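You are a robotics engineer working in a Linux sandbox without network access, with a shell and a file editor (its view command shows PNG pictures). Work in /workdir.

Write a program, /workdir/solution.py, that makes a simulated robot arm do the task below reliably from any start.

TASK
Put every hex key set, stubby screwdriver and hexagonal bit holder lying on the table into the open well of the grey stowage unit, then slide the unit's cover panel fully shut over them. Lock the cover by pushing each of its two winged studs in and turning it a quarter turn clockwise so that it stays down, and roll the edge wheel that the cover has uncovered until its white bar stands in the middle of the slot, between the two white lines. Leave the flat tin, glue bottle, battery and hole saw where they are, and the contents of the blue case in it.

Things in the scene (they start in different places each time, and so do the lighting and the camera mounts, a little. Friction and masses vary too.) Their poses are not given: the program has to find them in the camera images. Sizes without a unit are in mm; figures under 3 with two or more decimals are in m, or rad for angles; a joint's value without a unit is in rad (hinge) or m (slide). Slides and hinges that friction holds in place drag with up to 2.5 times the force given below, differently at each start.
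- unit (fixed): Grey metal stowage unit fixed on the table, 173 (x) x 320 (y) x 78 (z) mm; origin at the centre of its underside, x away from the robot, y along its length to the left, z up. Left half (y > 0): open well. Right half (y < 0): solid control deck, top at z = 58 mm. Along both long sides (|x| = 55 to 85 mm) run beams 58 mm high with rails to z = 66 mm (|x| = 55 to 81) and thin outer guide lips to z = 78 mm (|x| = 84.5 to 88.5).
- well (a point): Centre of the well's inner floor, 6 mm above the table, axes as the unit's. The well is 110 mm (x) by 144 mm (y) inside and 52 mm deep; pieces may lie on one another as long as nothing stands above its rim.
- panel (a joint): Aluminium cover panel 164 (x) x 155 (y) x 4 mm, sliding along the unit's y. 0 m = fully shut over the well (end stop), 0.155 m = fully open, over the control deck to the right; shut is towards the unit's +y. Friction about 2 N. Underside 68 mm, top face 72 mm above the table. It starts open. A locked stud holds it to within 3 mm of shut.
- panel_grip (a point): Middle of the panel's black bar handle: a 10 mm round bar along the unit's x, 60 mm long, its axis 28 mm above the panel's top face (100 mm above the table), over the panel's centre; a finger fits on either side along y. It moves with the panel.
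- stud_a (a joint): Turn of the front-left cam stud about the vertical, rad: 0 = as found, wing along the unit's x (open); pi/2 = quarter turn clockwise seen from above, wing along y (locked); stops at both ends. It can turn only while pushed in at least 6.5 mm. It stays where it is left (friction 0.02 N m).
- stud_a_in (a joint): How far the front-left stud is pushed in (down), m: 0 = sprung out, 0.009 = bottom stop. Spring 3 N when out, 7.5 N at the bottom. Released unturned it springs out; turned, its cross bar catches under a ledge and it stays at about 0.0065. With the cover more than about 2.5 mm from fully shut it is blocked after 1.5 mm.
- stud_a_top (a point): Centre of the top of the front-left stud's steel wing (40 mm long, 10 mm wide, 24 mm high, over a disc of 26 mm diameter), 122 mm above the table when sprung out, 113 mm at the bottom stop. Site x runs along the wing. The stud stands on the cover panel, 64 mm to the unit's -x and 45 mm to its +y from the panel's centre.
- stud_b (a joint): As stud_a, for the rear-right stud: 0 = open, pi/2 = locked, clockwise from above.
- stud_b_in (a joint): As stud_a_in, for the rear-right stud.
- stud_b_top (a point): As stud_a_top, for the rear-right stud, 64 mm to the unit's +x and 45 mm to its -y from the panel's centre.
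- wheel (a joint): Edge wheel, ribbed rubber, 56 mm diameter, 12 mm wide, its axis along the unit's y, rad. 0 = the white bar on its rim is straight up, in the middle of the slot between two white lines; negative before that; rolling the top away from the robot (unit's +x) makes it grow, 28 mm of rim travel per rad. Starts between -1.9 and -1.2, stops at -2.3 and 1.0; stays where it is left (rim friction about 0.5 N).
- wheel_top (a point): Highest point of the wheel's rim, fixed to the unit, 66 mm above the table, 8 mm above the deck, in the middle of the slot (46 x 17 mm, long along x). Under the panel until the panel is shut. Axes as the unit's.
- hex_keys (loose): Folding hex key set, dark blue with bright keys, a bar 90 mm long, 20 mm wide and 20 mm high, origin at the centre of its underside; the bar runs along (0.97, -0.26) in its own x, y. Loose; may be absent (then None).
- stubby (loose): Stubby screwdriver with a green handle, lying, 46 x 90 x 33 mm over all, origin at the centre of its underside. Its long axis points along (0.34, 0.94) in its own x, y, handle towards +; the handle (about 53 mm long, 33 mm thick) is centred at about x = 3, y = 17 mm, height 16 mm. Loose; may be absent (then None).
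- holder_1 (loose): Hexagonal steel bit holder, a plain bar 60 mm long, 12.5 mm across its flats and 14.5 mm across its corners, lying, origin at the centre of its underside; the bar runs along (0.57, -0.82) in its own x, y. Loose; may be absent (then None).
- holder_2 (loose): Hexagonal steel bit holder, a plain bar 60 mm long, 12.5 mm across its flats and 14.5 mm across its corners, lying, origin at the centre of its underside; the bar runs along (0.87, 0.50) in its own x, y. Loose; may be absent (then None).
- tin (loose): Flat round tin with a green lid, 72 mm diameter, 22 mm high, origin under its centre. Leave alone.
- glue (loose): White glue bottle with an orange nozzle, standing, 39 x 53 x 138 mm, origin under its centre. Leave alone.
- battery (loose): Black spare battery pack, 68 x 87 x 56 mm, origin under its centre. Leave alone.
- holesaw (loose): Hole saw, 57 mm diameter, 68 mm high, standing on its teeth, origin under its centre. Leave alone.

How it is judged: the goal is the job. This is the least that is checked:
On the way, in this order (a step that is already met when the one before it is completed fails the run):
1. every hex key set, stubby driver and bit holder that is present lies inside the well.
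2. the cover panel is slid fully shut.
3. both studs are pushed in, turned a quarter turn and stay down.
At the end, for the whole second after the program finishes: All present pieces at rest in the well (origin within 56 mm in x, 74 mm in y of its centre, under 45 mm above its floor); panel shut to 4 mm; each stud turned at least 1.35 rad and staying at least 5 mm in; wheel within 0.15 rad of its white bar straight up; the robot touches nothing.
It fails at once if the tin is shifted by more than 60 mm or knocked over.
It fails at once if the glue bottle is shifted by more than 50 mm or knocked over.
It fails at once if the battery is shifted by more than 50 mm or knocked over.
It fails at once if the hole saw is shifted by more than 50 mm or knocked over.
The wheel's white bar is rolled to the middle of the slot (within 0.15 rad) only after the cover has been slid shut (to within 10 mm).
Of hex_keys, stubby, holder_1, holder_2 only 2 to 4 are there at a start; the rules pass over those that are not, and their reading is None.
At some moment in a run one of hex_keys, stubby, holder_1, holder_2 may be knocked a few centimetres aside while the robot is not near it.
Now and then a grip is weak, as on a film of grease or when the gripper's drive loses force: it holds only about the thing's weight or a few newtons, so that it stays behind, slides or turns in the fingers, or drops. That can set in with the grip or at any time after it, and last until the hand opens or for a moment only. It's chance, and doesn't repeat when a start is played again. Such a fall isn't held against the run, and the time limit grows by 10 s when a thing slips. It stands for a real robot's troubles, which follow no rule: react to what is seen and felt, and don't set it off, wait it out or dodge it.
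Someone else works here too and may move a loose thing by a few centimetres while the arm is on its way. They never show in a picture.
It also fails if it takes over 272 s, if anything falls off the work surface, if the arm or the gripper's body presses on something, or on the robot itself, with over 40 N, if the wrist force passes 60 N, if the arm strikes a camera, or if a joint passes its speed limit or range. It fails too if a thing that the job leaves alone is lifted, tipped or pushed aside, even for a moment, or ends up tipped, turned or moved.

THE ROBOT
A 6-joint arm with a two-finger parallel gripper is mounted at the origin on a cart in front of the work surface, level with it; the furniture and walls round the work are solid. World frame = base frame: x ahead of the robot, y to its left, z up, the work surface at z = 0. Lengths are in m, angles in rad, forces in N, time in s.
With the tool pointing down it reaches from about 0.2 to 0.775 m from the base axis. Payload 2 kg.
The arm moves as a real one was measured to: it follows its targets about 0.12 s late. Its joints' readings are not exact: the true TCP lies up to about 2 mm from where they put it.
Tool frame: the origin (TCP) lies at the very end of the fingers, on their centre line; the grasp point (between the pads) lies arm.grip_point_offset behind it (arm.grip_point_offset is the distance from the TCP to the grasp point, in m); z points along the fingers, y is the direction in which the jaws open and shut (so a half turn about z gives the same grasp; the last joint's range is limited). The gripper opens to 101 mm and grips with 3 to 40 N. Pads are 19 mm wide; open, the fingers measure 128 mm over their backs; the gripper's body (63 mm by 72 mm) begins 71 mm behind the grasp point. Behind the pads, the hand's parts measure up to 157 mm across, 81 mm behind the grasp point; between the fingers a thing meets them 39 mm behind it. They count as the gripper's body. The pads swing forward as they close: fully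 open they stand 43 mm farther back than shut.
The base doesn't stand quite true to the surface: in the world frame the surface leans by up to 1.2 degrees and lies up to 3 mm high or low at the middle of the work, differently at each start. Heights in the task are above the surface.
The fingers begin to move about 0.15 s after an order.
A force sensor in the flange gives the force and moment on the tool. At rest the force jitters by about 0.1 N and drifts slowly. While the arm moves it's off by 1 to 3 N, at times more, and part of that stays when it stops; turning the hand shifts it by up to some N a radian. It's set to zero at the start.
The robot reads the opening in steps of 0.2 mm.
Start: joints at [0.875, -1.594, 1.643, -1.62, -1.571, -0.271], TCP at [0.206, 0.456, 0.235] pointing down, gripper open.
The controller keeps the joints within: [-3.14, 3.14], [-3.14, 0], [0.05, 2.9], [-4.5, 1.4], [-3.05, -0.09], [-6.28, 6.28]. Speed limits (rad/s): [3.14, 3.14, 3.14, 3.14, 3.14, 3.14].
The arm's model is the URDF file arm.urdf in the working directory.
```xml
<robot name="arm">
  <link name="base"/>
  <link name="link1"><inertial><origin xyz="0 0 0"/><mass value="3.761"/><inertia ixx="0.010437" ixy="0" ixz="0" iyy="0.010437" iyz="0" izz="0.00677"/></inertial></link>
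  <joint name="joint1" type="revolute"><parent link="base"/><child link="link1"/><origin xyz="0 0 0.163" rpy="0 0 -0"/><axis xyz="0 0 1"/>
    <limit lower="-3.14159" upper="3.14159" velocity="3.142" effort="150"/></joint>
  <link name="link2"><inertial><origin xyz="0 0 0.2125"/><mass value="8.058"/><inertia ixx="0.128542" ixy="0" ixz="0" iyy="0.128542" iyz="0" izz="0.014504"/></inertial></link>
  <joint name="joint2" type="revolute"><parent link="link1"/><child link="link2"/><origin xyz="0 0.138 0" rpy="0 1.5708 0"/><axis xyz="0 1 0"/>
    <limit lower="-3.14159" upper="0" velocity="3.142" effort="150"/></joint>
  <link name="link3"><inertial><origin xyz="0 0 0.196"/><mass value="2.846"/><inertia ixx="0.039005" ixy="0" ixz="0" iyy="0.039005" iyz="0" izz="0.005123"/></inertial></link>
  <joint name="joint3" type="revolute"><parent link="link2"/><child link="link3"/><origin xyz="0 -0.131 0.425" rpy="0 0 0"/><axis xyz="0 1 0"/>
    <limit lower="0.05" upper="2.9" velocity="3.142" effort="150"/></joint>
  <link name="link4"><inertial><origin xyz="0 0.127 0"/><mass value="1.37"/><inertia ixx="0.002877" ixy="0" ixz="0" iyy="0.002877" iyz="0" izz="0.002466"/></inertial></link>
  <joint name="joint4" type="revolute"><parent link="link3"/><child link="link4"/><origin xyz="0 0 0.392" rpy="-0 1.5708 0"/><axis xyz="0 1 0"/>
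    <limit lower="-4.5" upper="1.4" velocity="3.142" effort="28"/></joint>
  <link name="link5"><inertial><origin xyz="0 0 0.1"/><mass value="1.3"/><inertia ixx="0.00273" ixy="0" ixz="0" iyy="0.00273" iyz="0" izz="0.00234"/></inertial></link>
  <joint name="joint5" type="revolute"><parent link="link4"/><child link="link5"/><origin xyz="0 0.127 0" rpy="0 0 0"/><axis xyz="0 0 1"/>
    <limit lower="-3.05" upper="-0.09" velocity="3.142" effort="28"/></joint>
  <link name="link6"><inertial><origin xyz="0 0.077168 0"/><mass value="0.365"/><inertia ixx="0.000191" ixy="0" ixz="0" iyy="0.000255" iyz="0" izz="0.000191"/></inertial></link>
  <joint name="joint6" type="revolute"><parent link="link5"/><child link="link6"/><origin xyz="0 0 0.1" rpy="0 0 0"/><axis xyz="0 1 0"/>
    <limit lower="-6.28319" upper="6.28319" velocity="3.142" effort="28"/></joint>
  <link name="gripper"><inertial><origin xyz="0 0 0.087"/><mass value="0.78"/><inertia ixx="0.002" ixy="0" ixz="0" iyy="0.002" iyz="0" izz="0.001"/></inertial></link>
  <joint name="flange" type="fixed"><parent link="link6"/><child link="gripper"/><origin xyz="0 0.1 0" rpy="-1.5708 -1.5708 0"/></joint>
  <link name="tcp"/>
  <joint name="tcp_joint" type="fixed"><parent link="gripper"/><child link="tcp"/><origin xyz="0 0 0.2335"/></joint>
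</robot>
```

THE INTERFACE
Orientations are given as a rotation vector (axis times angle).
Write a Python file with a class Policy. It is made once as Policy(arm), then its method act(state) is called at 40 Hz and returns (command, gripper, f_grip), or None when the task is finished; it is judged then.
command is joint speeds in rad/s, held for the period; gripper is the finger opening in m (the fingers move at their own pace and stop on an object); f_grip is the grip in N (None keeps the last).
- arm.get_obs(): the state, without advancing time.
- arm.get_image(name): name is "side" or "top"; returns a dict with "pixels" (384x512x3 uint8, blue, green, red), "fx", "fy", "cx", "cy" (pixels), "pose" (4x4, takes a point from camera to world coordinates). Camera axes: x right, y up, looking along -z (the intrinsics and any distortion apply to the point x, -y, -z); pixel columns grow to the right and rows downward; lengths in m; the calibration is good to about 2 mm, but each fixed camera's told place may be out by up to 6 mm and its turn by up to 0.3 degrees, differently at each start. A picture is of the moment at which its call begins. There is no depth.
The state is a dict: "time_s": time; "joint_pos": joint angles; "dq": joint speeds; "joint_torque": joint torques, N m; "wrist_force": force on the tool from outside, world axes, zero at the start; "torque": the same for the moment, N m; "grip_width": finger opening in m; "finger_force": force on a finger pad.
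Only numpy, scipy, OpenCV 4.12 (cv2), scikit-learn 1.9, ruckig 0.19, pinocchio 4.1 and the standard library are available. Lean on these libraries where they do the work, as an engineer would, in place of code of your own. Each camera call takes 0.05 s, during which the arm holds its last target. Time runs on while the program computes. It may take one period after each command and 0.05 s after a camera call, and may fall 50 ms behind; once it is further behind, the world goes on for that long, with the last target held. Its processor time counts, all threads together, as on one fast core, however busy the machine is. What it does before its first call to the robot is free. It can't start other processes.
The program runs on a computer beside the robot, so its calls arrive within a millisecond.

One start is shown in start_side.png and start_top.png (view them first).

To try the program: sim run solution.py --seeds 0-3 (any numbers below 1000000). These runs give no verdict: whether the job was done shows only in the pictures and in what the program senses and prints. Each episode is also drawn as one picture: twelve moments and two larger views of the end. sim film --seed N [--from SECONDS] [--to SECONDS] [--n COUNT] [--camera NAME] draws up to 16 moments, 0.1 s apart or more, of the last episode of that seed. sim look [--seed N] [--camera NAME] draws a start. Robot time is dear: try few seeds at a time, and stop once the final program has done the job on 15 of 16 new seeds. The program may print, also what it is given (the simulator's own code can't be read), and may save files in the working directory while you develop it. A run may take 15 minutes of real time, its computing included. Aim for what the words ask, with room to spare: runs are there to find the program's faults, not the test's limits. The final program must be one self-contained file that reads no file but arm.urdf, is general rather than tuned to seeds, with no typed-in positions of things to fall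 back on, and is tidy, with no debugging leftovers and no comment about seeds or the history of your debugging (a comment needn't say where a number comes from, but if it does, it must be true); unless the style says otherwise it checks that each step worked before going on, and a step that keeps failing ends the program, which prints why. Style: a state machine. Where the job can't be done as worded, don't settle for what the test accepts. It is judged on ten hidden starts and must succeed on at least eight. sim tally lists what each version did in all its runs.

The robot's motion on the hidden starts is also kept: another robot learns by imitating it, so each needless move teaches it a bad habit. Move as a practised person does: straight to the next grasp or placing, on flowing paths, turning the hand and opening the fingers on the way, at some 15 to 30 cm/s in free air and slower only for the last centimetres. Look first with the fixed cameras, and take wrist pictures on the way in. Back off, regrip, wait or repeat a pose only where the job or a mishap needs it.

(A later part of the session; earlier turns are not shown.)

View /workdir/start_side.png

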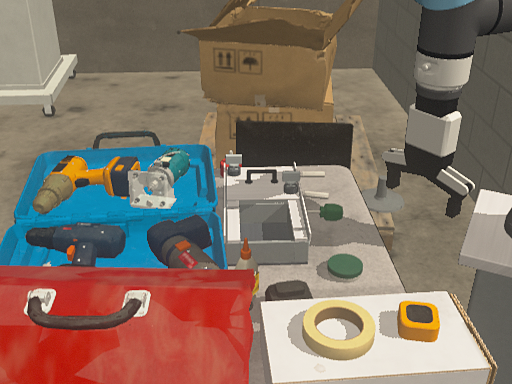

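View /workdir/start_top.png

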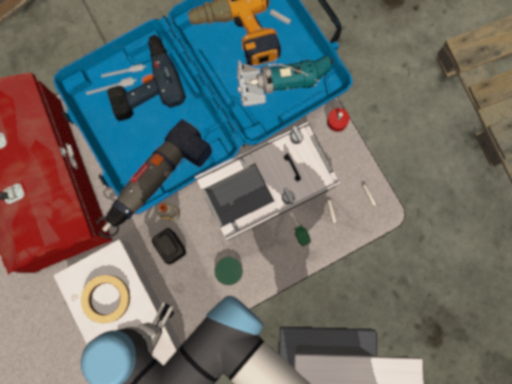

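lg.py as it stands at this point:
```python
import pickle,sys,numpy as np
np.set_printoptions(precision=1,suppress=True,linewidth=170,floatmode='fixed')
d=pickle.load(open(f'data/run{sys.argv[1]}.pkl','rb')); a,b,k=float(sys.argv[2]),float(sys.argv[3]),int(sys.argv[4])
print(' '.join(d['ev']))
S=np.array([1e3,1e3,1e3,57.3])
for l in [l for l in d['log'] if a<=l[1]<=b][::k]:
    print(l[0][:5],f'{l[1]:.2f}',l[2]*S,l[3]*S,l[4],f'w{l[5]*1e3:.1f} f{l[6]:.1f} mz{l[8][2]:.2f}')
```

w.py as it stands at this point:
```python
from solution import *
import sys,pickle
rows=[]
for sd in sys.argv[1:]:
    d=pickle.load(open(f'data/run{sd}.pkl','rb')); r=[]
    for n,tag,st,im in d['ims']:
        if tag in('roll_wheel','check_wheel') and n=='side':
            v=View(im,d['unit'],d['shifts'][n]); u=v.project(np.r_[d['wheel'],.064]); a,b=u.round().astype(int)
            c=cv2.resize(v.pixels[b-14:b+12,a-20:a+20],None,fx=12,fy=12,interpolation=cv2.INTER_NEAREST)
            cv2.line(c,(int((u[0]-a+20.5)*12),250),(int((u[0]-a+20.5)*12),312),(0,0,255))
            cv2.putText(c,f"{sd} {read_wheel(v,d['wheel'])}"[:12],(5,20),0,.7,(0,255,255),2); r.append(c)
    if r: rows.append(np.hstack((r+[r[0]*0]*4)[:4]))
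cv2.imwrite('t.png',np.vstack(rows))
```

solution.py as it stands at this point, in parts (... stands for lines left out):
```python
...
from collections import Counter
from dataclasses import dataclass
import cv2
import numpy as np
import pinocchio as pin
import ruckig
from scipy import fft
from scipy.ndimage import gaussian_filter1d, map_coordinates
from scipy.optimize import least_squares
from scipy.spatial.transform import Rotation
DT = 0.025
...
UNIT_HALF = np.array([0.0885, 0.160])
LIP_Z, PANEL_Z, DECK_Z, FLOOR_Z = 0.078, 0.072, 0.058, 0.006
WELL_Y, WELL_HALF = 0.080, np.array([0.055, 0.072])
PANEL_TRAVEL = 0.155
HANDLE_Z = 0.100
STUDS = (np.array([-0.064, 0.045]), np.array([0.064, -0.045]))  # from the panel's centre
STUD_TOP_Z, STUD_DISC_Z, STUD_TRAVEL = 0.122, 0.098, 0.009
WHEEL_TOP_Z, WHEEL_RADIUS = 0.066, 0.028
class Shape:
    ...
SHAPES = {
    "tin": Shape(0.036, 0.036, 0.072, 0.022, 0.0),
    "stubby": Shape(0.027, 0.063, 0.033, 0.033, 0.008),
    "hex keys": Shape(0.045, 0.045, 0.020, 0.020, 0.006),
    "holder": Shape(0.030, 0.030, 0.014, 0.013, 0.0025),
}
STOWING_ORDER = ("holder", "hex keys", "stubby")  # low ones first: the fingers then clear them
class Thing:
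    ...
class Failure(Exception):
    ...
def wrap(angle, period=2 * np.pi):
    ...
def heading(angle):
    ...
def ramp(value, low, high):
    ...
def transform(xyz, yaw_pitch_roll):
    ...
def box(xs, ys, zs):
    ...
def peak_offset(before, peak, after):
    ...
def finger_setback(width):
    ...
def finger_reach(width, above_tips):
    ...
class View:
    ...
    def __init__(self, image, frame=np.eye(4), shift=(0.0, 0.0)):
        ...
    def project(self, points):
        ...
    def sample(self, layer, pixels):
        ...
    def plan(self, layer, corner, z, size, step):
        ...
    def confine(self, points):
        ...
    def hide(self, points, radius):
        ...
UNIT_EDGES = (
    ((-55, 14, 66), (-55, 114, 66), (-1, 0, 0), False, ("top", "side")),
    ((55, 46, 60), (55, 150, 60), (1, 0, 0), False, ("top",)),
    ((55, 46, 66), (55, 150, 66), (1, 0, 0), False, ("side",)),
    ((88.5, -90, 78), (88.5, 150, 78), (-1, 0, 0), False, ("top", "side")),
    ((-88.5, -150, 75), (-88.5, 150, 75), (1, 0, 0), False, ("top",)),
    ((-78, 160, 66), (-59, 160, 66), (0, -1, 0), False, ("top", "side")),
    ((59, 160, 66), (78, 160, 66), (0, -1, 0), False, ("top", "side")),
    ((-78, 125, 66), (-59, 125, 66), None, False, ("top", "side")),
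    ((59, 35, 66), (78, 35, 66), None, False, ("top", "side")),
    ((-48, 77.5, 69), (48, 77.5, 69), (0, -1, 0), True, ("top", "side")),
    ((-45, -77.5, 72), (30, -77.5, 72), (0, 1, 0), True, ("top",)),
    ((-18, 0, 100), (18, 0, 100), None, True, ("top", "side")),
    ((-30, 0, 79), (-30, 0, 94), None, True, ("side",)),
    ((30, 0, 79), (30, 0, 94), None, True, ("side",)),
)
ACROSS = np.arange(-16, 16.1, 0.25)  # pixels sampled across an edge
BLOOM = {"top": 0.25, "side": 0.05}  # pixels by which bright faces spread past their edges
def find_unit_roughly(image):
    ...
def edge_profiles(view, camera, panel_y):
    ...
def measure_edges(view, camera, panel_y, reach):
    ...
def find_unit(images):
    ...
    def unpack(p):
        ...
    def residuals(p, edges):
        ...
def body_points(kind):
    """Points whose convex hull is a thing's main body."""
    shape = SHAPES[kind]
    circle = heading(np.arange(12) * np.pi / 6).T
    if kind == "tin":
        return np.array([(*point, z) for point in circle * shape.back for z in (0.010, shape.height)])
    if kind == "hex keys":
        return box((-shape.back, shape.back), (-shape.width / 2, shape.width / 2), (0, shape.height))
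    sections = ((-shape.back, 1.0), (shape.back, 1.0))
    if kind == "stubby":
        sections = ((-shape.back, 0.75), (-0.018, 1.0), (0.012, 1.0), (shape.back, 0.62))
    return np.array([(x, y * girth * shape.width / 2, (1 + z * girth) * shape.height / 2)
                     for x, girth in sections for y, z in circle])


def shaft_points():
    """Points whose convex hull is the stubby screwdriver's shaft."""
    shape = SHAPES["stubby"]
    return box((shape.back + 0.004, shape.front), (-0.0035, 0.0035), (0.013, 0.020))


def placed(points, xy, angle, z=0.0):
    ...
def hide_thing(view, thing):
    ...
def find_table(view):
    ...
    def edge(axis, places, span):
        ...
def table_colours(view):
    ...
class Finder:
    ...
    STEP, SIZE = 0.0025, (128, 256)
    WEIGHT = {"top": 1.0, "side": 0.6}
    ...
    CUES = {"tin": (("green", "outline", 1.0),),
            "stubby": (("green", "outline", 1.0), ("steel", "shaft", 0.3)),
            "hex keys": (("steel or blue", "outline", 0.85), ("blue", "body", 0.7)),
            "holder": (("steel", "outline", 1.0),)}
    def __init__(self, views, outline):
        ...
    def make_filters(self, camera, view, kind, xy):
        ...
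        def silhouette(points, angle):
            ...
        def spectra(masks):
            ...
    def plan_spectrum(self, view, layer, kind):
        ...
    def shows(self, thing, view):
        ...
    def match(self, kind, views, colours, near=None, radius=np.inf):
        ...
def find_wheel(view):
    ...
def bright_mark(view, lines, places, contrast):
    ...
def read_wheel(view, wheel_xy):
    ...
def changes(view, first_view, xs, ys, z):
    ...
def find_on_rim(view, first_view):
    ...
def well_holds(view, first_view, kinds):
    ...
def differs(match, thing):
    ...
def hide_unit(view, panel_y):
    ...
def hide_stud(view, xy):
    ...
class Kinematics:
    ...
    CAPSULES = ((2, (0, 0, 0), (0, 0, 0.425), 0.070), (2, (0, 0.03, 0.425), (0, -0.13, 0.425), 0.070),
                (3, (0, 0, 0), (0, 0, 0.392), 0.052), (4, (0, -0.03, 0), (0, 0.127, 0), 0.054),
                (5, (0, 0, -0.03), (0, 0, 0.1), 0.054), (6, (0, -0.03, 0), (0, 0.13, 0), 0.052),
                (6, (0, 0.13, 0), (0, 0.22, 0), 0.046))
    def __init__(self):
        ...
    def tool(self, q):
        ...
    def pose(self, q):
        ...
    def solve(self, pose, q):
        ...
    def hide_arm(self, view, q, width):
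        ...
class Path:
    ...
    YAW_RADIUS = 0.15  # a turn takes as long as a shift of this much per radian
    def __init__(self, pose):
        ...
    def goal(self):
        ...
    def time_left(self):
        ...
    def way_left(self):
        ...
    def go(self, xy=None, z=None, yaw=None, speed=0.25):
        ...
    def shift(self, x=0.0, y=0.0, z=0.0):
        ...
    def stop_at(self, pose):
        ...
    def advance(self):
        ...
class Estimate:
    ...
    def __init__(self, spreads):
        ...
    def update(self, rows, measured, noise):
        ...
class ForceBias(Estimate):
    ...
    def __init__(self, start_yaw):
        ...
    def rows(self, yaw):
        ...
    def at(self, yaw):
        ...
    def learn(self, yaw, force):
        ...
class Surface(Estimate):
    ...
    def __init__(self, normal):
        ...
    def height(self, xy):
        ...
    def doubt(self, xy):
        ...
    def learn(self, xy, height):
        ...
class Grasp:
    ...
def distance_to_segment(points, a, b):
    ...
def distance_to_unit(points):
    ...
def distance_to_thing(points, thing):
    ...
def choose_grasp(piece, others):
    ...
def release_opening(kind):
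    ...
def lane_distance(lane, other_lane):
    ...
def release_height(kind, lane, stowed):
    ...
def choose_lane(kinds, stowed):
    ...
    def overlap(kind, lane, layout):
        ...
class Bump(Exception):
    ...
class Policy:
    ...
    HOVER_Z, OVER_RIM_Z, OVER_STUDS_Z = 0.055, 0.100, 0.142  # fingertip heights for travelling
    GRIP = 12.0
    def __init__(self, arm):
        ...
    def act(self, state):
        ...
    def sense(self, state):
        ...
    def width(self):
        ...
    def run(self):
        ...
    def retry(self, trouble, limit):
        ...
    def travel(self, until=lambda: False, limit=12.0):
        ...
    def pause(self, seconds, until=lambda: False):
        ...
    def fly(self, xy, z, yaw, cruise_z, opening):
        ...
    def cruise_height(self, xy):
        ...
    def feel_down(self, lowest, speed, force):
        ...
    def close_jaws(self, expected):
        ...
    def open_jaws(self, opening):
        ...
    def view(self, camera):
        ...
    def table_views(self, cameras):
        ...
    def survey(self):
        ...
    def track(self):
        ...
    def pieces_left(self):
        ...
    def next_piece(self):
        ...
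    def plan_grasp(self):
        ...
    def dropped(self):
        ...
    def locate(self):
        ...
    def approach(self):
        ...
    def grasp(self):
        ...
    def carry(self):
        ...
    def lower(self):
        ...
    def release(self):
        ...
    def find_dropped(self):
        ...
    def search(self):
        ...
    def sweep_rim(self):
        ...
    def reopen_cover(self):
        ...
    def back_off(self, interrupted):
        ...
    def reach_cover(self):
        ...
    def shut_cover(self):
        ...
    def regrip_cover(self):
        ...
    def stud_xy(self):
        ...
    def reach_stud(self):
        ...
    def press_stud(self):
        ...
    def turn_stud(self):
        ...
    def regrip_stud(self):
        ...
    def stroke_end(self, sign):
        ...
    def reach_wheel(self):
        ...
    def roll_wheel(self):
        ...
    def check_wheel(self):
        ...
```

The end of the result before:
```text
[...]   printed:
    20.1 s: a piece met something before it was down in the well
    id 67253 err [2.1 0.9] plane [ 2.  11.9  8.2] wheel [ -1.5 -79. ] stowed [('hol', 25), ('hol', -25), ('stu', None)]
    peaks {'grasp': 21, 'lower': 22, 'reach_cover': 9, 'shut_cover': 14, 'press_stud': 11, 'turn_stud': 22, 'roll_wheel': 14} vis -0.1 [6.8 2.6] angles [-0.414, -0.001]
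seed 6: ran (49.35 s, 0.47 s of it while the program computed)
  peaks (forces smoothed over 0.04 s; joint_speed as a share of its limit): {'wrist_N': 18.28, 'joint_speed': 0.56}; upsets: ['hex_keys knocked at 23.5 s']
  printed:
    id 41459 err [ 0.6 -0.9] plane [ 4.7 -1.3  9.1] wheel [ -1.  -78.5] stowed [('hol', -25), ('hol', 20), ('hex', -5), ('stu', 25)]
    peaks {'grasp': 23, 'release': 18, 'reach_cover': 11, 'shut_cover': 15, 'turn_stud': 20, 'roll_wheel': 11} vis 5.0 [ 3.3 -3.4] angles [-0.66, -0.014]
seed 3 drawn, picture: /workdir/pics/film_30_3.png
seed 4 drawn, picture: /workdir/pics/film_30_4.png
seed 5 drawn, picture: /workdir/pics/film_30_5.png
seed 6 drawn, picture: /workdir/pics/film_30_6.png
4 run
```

```bash
cd /workdir; python3 lg.py 5 18.6 20.5 3; python3 lg.py 6 0 0 1; python3 - <<'E'
import pickle,numpy as np,cv2
from solution import *
d=pickle.load(open('data/run6.pkl','rb'))
for l in d['log']:
    if l[0] in('release','lower') and np.linalg.norm(l[4])>5: print(l[0],round(l[1],2),(l[3]*1e3).round(1),l[4].round(1),l[5],l[6])
print([ (l[0],round(l[1],1),round(l[-1]*1e3)) for l in d['log'] if l[-1]>.03])
rows=[]
for sd in(3,4,5,6):
    d=pickle.load(open(f'data/run{sd}.pkl','rb')); r=[]
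    for n,tag,st,im in d['ims']:
        if tag in('reach_cover',) :
            v=View(im,d['unit'],d['shifts'][n]); r.append(v.plan(v.pixels,(-.28,-.3),.02,(400,600),.001))
    rows.append(np.hstack(r))
cv2.imwrite('t2.png',np.vstack(rows))
E
python3 w.py 3 4 5 6
```

View /workdir/t2.png

View /workdir/t.png

```text
locate@0.0 approach@0.8 grasp@2.5 carry@4.5 lower@5.8 release@6.7 approach@7.0 grasp@9.1 carry@10.2 lower@11.4 release@13.1 approach@13.2 grasp@15.9 carry@16.9 lower@19.4 search@20.4 reach_cover@23.2 shut_cover@26.3 reach_stud@28.6 press_stud@29.9 turn_stud@30.7 reach_stud@33.2 press_stud@34.8 turn_stud@35.7 reach_wheel@38.2 roll_wheel@38.9 check_wheel@41.2 roll_wheel@42.0 check_wheel@43.1
carry 18.60 [-163.5   -6.0  110.0   16.5] [-163.2  -39.1  110.0   22.9] [ 1.3 -0.5 -0.7] w36.6 f9.7 mz0.02
carry 18.68 [-163.5   12.7  110.0   13.0] [-163.2  -20.5  110.0   19.4] [ 0.2  0.6 -0.6] w36.6 f9.7 mz0.01
carry 18.75 [-163.0   31.3  110.0    9.4] [-163.2   -1.9  110.0   15.8] [ 0.1 -1.1 -0.5] w36.6 f9.7 mz0.01
carry 18.82 [-159.7   49.3  110.0    5.9] [-163.0   16.8  110.0   12.2] [-0.0  0.7  0.7] w36.6 f9.7 mz-0.01
carry 18.90 [-151.6   64.1  110.0    3.1] [-161.5   35.1  110.0    8.6] [-2.0  1.4 -0.5] w36.6 f9.7 mz0.00
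carry 18.98 [-138.6   74.0  110.0    1.2] [-156.7   51.8  110.1    5.4] [-0.7  1.1 -1.0] w36.6 f9.7 mz-0.01
carry 19.05 [-121.6   78.9  110.0    0.2] [-147.4   65.0  110.2    2.9] [-1.7  1.5 -0.7] w36.6 f9.7 mz-0.01
carry 19.12 [-103.1   80.0  110.0    0.0] [-133.7   73.6  110.3    1.3] [-0.9  0.6 -1.2] w36.6 f9.7 mz-0.02
carry 19.20 [-84.6  80.0 110.0  -0.0] [-116.9   77.9  110.4    0.5] [ 0.3  0.3 -0.1] w36.6 f9.7 mz-0.02
carry 19.27 [-66.0  80.0 110.0  -0.0] [-98.9  79.4 110.3   0.2] [-0.3 -0.3  0.8] w36.6 f9.7 mz-0.03
carry 19.35 [-48.2  80.0 110.0  -0.0] [-80.5  79.8 110.3   0.1] [ 0.6  0.3 -0.2] w36.6 f9.7 mz-0.04
lower 19.43 [-33.7  80.0 109.9  -0.0] [-62.3  79.9 110.2   0.0] [-0.1 -0.9  1.2] w36.6 f9.7 mz-0.02
lower 19.50 [-23.9  80.0 107.9  -0.0] [-45.7  79.9 110.1   0.0] [ 0.0  0.1 -1.3] w36.6 f9.7 mz-0.01
lower 19.57 [-19.1  80.0 101.7  -0.0] [-32.6  79.9 109.2   0.0] [ 1.1 -0.2 -0.0] w36.6 f9.7 mz-0.03
lower 19.65 [-18.0  80.0  92.2  -0.0] [-24.0  79.9 105.7   0.0] [1.0 0.8 0.4] w36.6 f9.7 mz-0.02
lower 19.73 [-18.0  80.0  82.0  -0.0] [-19.8  79.9  98.7   0.0] [0.7 0.5 1.0] w36.6 f9.7 mz-0.04
lower 19.80 [-18.0  80.0  71.7  -0.0] [-18.4  80.0  89.5   0.0] [1.2 0.2 0.6] w36.6 f9.7 mz-0.03
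lower 19.88 [-18.0  80.0  61.4  -0.0] [-18.1  80.0  79.5   0.0] [0.1 0.7 0.3] w36.6 f9.7 mz-0.03
lower 19.95 [-18.0  80.0  51.1  -0.0] [-17.8  80.0  69.5  -0.0] [ 1.4 -0.5  1.6] w35.4 f10.4 mz-0.07
lower 20.02 [-18.0  80.0  40.9  -0.0] [-17.5  80.0  59.4  -0.0] [4.9 1.0 5.0] w34.2 f10.9 mz-0.14
lower 20.10 [-18.0  80.0  32.3  -0.0] [-16.5  80.2  49.8  -0.0] [9.3 2.5 4.4] w34.0 f11.9 mz-0.28
lower 20.18 [-18.0  80.0  43.7  -0.0] [-16.1  79.7  41.0  -0.0] [ 4.6 -2.7 18.8] w33.8 f9.1 mz-0.09
lower 20.25 [-18.0  80.0  43.7  -0.0] [-16.5  79.7  40.3  -0.0] [ 7.1 -0.0  0.6] w33.6 f11.7 mz-0.10
lower 20.32 [-18.0  80.0  43.7  -0.0] [-17.2  79.8  42.8  -0.0] [-0.5 -0.4  0.5] w35.6 f0.0 mz-0.03
searc 20.40 [-18.0  80.0  44.1  -0.0] [-17.9  80.0  43.4  -0.0] [-0.2 -0.2 -0.2] w41.0 f0.2 mz-0.03
searc 20.48 [-18.0  80.0  47.3  -0.0] [-18.0  80.0  43.8  -0.0] [-0.5 -0.0 -0.0] w41.0 f0.0 mz-0.03
locate@0.0 approach@0.8 grasp@2.5 carry@4.0 lower@5.4 release@6.3 approach@6.5 grasp@9.0 carry@10.8 lower@12.9 release@14.5 approach@14.7 grasp@17.6 carry@18.6 lower@20.9 release@21.8 approach@22.0 grasp@24.3 carry@25.3 lower@26.9 release@27.8 reach_cover@27.9 shut_cover@30.3 reach_stud@32.5 press_stud@33.7 turn_stud@34.6 reach_stud@37.1 press_stud@38.6 turn_stud@39.6 reach_wheel@42.1 roll_wheel@42.8 check_wheel@45.0 roll_wheel@45.7 check_wheel@47.0
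locat 0.00 [-232.0  358.2  235.0   35.9] [206.1 455.6 235.0  65.7] [0.0 0.0 0.0] w100.8 f0.0 mz0.00
release 27.82 [-18.1 105.   32.6  -0. ] [-4.2  0.7 17.7] 0.0322 12.521301843953552
release 27.85 [-17.7 104.9  32.7   0. ] [-4.2  0.6 17.1] 0.0322 12.537934150459478
[('locate', 0.0, 989), ('locate', 0.7, 185), ('approach', 0.8, 44), ('approach', 2.5, 71), ('approach', 8.9, 54), ('approach', 17.5, 41), ('approach', 24.2, 32)]
```

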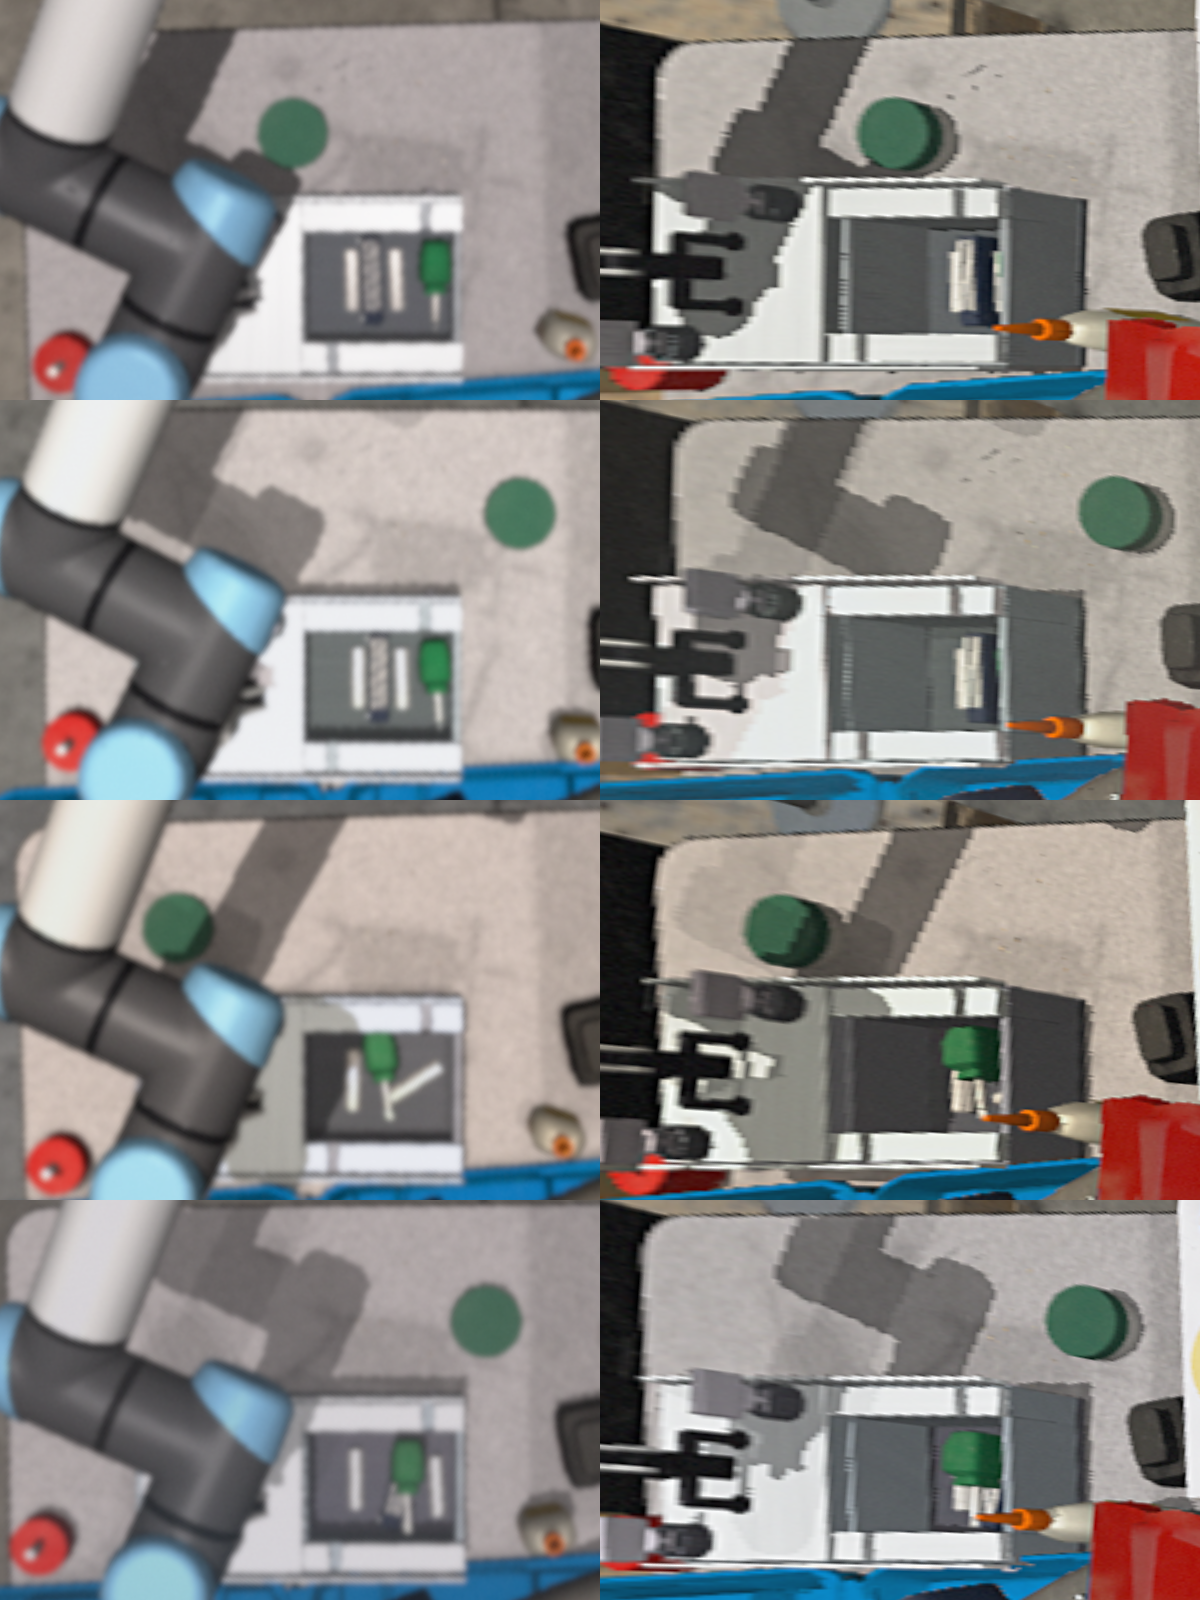

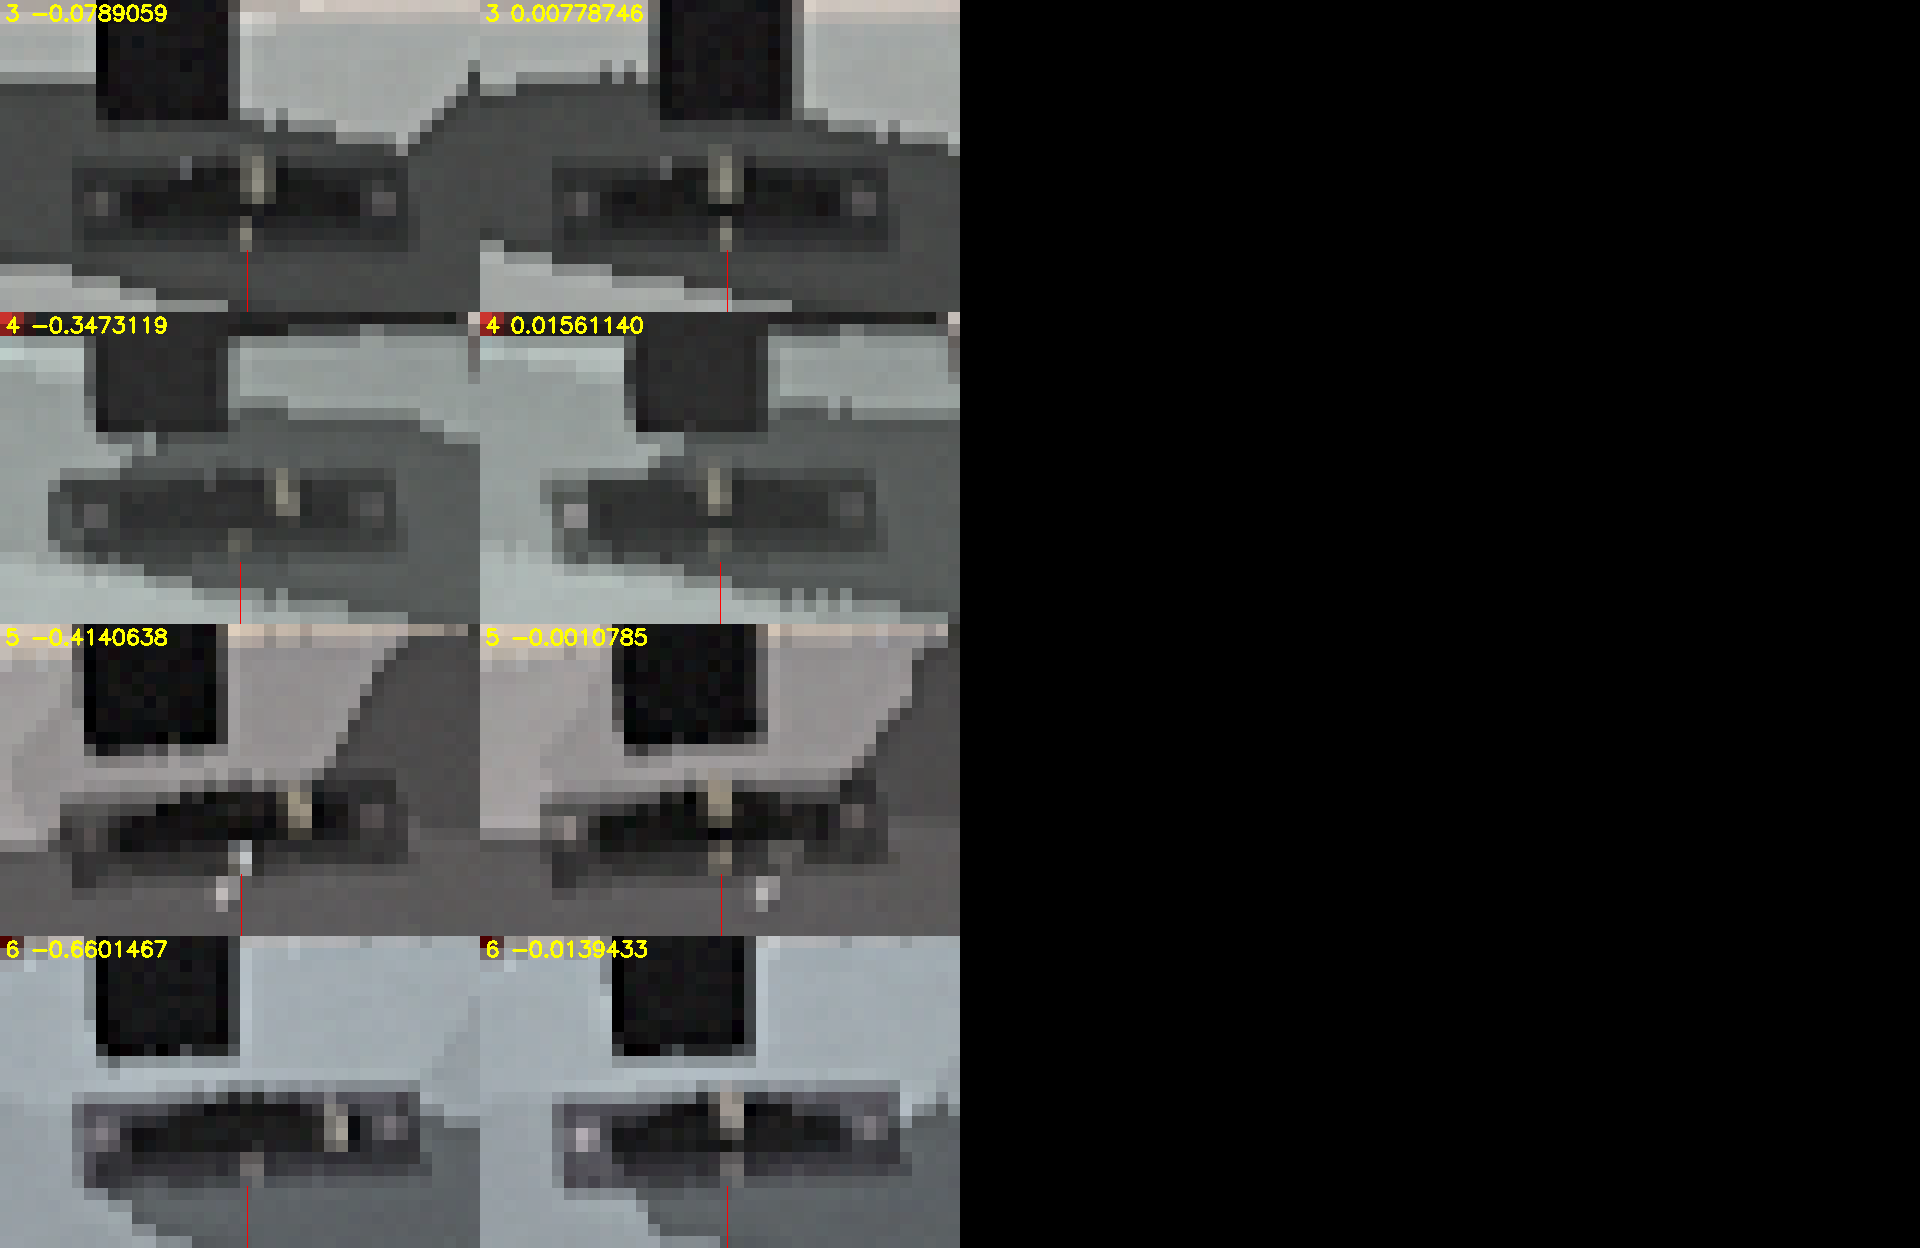

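```bash
cd /workdir; cat > v2.py <<'E'
from solution import *
import pickle
rows=[]
for i in (5,14,16,8,18,0):
    d=pickle.load(open(f'data/s{i}.pkl','rb')); T,py,sh=find_unit(d)
    V={c:View(d[c],T,sh[c]) for c in d}; F=Finder(V,find_table(V['top']))
    for v in V.values(): v.confine(F.area); hide_unit(v,py)
    C={c:table_colours(v) for c,v in V.items()}
    t=F.match('tin',V,C)[0]
    for v in V.values(): hide_thing(v,t)
    th=F.match('stubby',{'top':V['top']},C)[0]; r=[]
    for c in('top','side'):
        v=V[c]; a,b=v.project(np.r_[th.xy,.016]).round().astype(int)
        for im in(v.pixels,np.dstack([C[c]['steel']*v.visible,C[c]['green']*v.visible,1-v.visible.astype(float)])*255):
            im=cv2.resize(im[b-18:b+18,a-28:a+22].astype(np.uint8),None,fx=8,fy=8,interpolation=cv2.INTER_NEAREST)
            for P in(body_points('stubby'),shaft_points()):
                u=(v.project(placed(P,th.xy,th.angle))-(a-28,b-18)+.5)*8
                cv2.polylines(im,[cv2.convexHull(u.astype(np.int32))],True,(255,255,255))
            r.append(im)
    rows.append(np.hstack(r))
cv2.imwrite('t.png',np.vstack(rows))
for sd in range(7):
    d=pickle.load(open(f'data/run{sd}.pkl','rb')); L=d['log']
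    print(sd,[(round(b[5]*1e3,1),round(L[i+25][5]*1e3,1)) for i,(a,b) in enumerate(zip(L,L[1:])) if a[0]=='grasp' and b[0]=='carry'])
E
python3 v2.py
```

View /workdir/t.png

```text
0 [(13.0, 12.4), (12.8, 12.8), (19.4, 19.4), (32.2, 32.2)]
1 [(12.8, 12.8), (19.4, 19.4), (32.2, 0.0), (32.2, 32.2)]
2 [(13.0, 13.0), (12.8, 12.8)]
3 [(12.8, 12.8), (13.0, 13.0), (19.6, 19.6), (32.6, 32.4)]
4 [(12.8, 12.8), (13.0, 13.0), (19.4, 19.4), (32.4, 32.4)]
5 [(13.0, 13.0), (12.8, 12.8), (36.6, 36.6)]
6 [(13.0, 13.0), (12.8, 12.8), (19.4, 19.4), (32.2, 32.0)]
```

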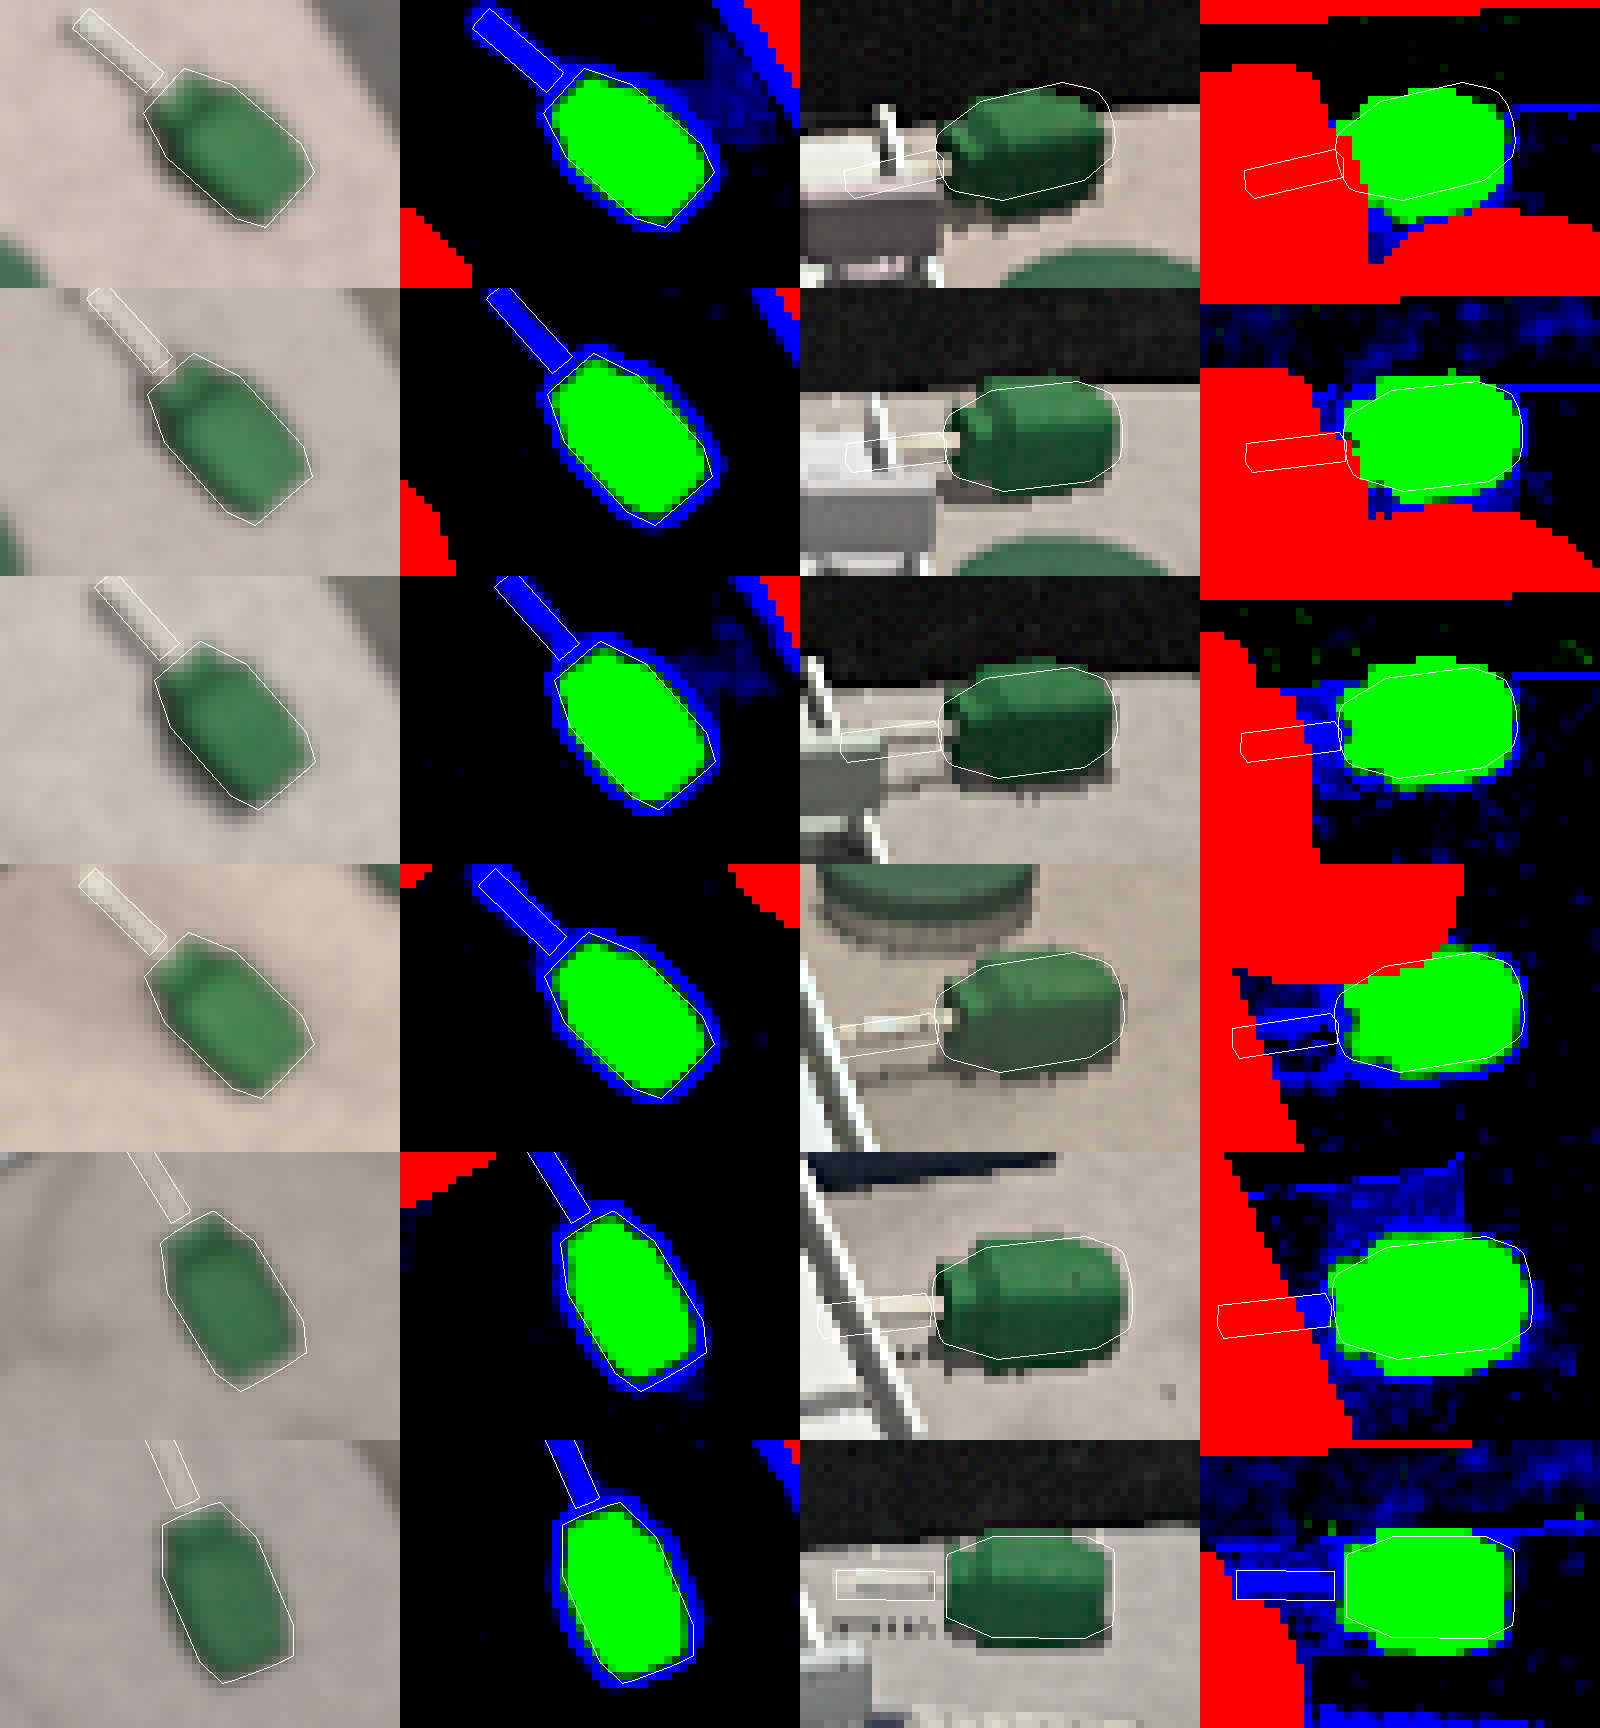

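```bash
cd /workdir; python3 - <<'E'
s=open('src/b_vision.py').read()
s=s.replace('''        sections = ((-shape.back, 0.75), (-0.018, 1.0), (0.012, 1.0), (shape.back, 0.62))
''','''        sections = ((-0.025, 0.8), (-0.019, 1.0), (0.014, 1.0), (shape.back, 0.6))
        circle = np.sign(circle) * abs(circle) ** 0.45  # the handle is a rounded square
''').replace("(0.013, 0.020))","(0.015, 0.022))")
open('src/b_vision.py','w').write(s)
E
cat src/[a-e]_*.py > solution.py; cat > v.py <<'E'
from solution import *
import pickle,time,collections
np.set_printoptions(precision=1,suppress=True,linewidth=170)
q0=np.array([0.8747, -1.5939,  1.6434, -1.6203, -1.5708, -0.2713]); K=Kinematics()
R=collections.defaultdict(list)
for i in range(20):
    d=pickle.load(open(f'data/s{i}.pkl','rb')); T,py,sh=find_unit(d); K.frame=pin.SE3(T)
    F=Finder({c:View(d[c],T,sh[c]) for c in d},find_table(View(d['top'],T,sh['top'])))
    def mk(cams):
        V={c:View(d[c],T,sh[c]) for c in cams}
        for v in V.values(): v.confine(F.area); K.hide_arm(v,q0,.101); hide_unit(v,py)
        return V,{c:table_colours(v) for c,v in V.items()}
    V,C=mk(d); found=[]
    for kind in('tin','stubby','hex keys','holder','holder'):
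        th,q,s=F.match(kind,V,C)
        if s>.75: R[kind+(' yes' if q>.3 else ' no')].append(round(q,2))
        if q>.3 and s>.75:
            found.append(th)
            for v in V.values(): hide_thing(v,th)
    V2,C2=mk(['side'])
    for th in found:
        if th.kind in('tin','stubby'): F.make_filters('side',V2['side'],th.kind,th.xy)
        n,q,s=F.match(th.kind,V2,C2,th,.08)
        R[th.kind].append(np.r_[(n.xy-th.xy)*1e3,np.degrees(wrap(n.angle-th.angle,2*np.pi if th.kind=='stubby' else np.pi)),q*10,s*10,10*V2['side'].sample(V2['side'].visible,V2['side'].project(placed(shaft_points(),th.xy,th.angle))).mean()])
        hide_thing(V2['side'],n)
for k,v in R.items():
    v=np.array(v)
    if v.ndim==1: print(k,len(v),v.min(),v.max())
    else: print(k,v.mean(0),v.min(0),v.max(0))
print(np.array(R['stubby']).T)
E
python3 v.py
```

```text
tin yes 20 0.68 0.84
stubby yes 18 0.76 0.97
hex keys yes 16 0.33 0.61
holder yes 34 0.5 0.73
tin [-0.4 -2.2  0.   7.9  5.8  4.6] [-1.3 -8.6  0.   4.5  4.6  0. ] [ 1.3  2.4  0.   8.7  6.  10. ]
stubby [ 0.5 -0.7 -0.6  9.2  5.9  7.1] [-0.8 -6.5 -6.2  6.8  5.3  0. ] [ 2.8  6.7  5.  10.6  6.  10. ]
hex keys [-1.9  2.3  0.4  6.2  5.3  4.8] [-14.8  -1.1  -7.2   4.4   3.8   0. ] [ 1.4  6.2 12.1  8.   6.  10. ]
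holder [-1.1 -2.1  0.9  6.   5.7  5.8] [-8.  -6.  -3.9  4.6  3.1  0. ] [ 1.8  1.6  6.4  6.9  6.  10. ]
holder no 1 0.0 0.0
[[ 0.9  0.1  1.2 -0.   2.8  0.2  0.2 -0.5 -0.8  0.2  0.2  0.5  0.4  0.2  1.5 -0.1  0.4  0.8]
 [ 0.2 -0.9  2.5 -4.   6.7 -0.3  0.8 -0.4 -6.5 -0.5 -2.3 -1.3 -0.7 -1.3 -3.6 -1.4 -0.7  1.8]
 [-1.4 -0.7 -0.3  2.5 -2.7 -0.7 -3.8 -6.2  3.1 -1.8  0.4  1.4 -0.4 -4.3  4.2  5.  -3.7 -1.8]
 [10.4  9.4  9.9  9.3  8.   9.9  6.8  9.4  9.3  9.6 10.6  9.1  9.5  8.1  9.8  8.6  9.7  8.5]
 [ 6.   5.9  6.   6.   5.3  6.   6.   5.8  6.   6.   5.8  6.   5.8  5.9  6.   6.   6.   6. ]
 [10.   5.  10.  10.   0.  10.  10.   5.  10.   5.7 10.   5.   5.   2.4 10.   5.  10.   5. ]]
```

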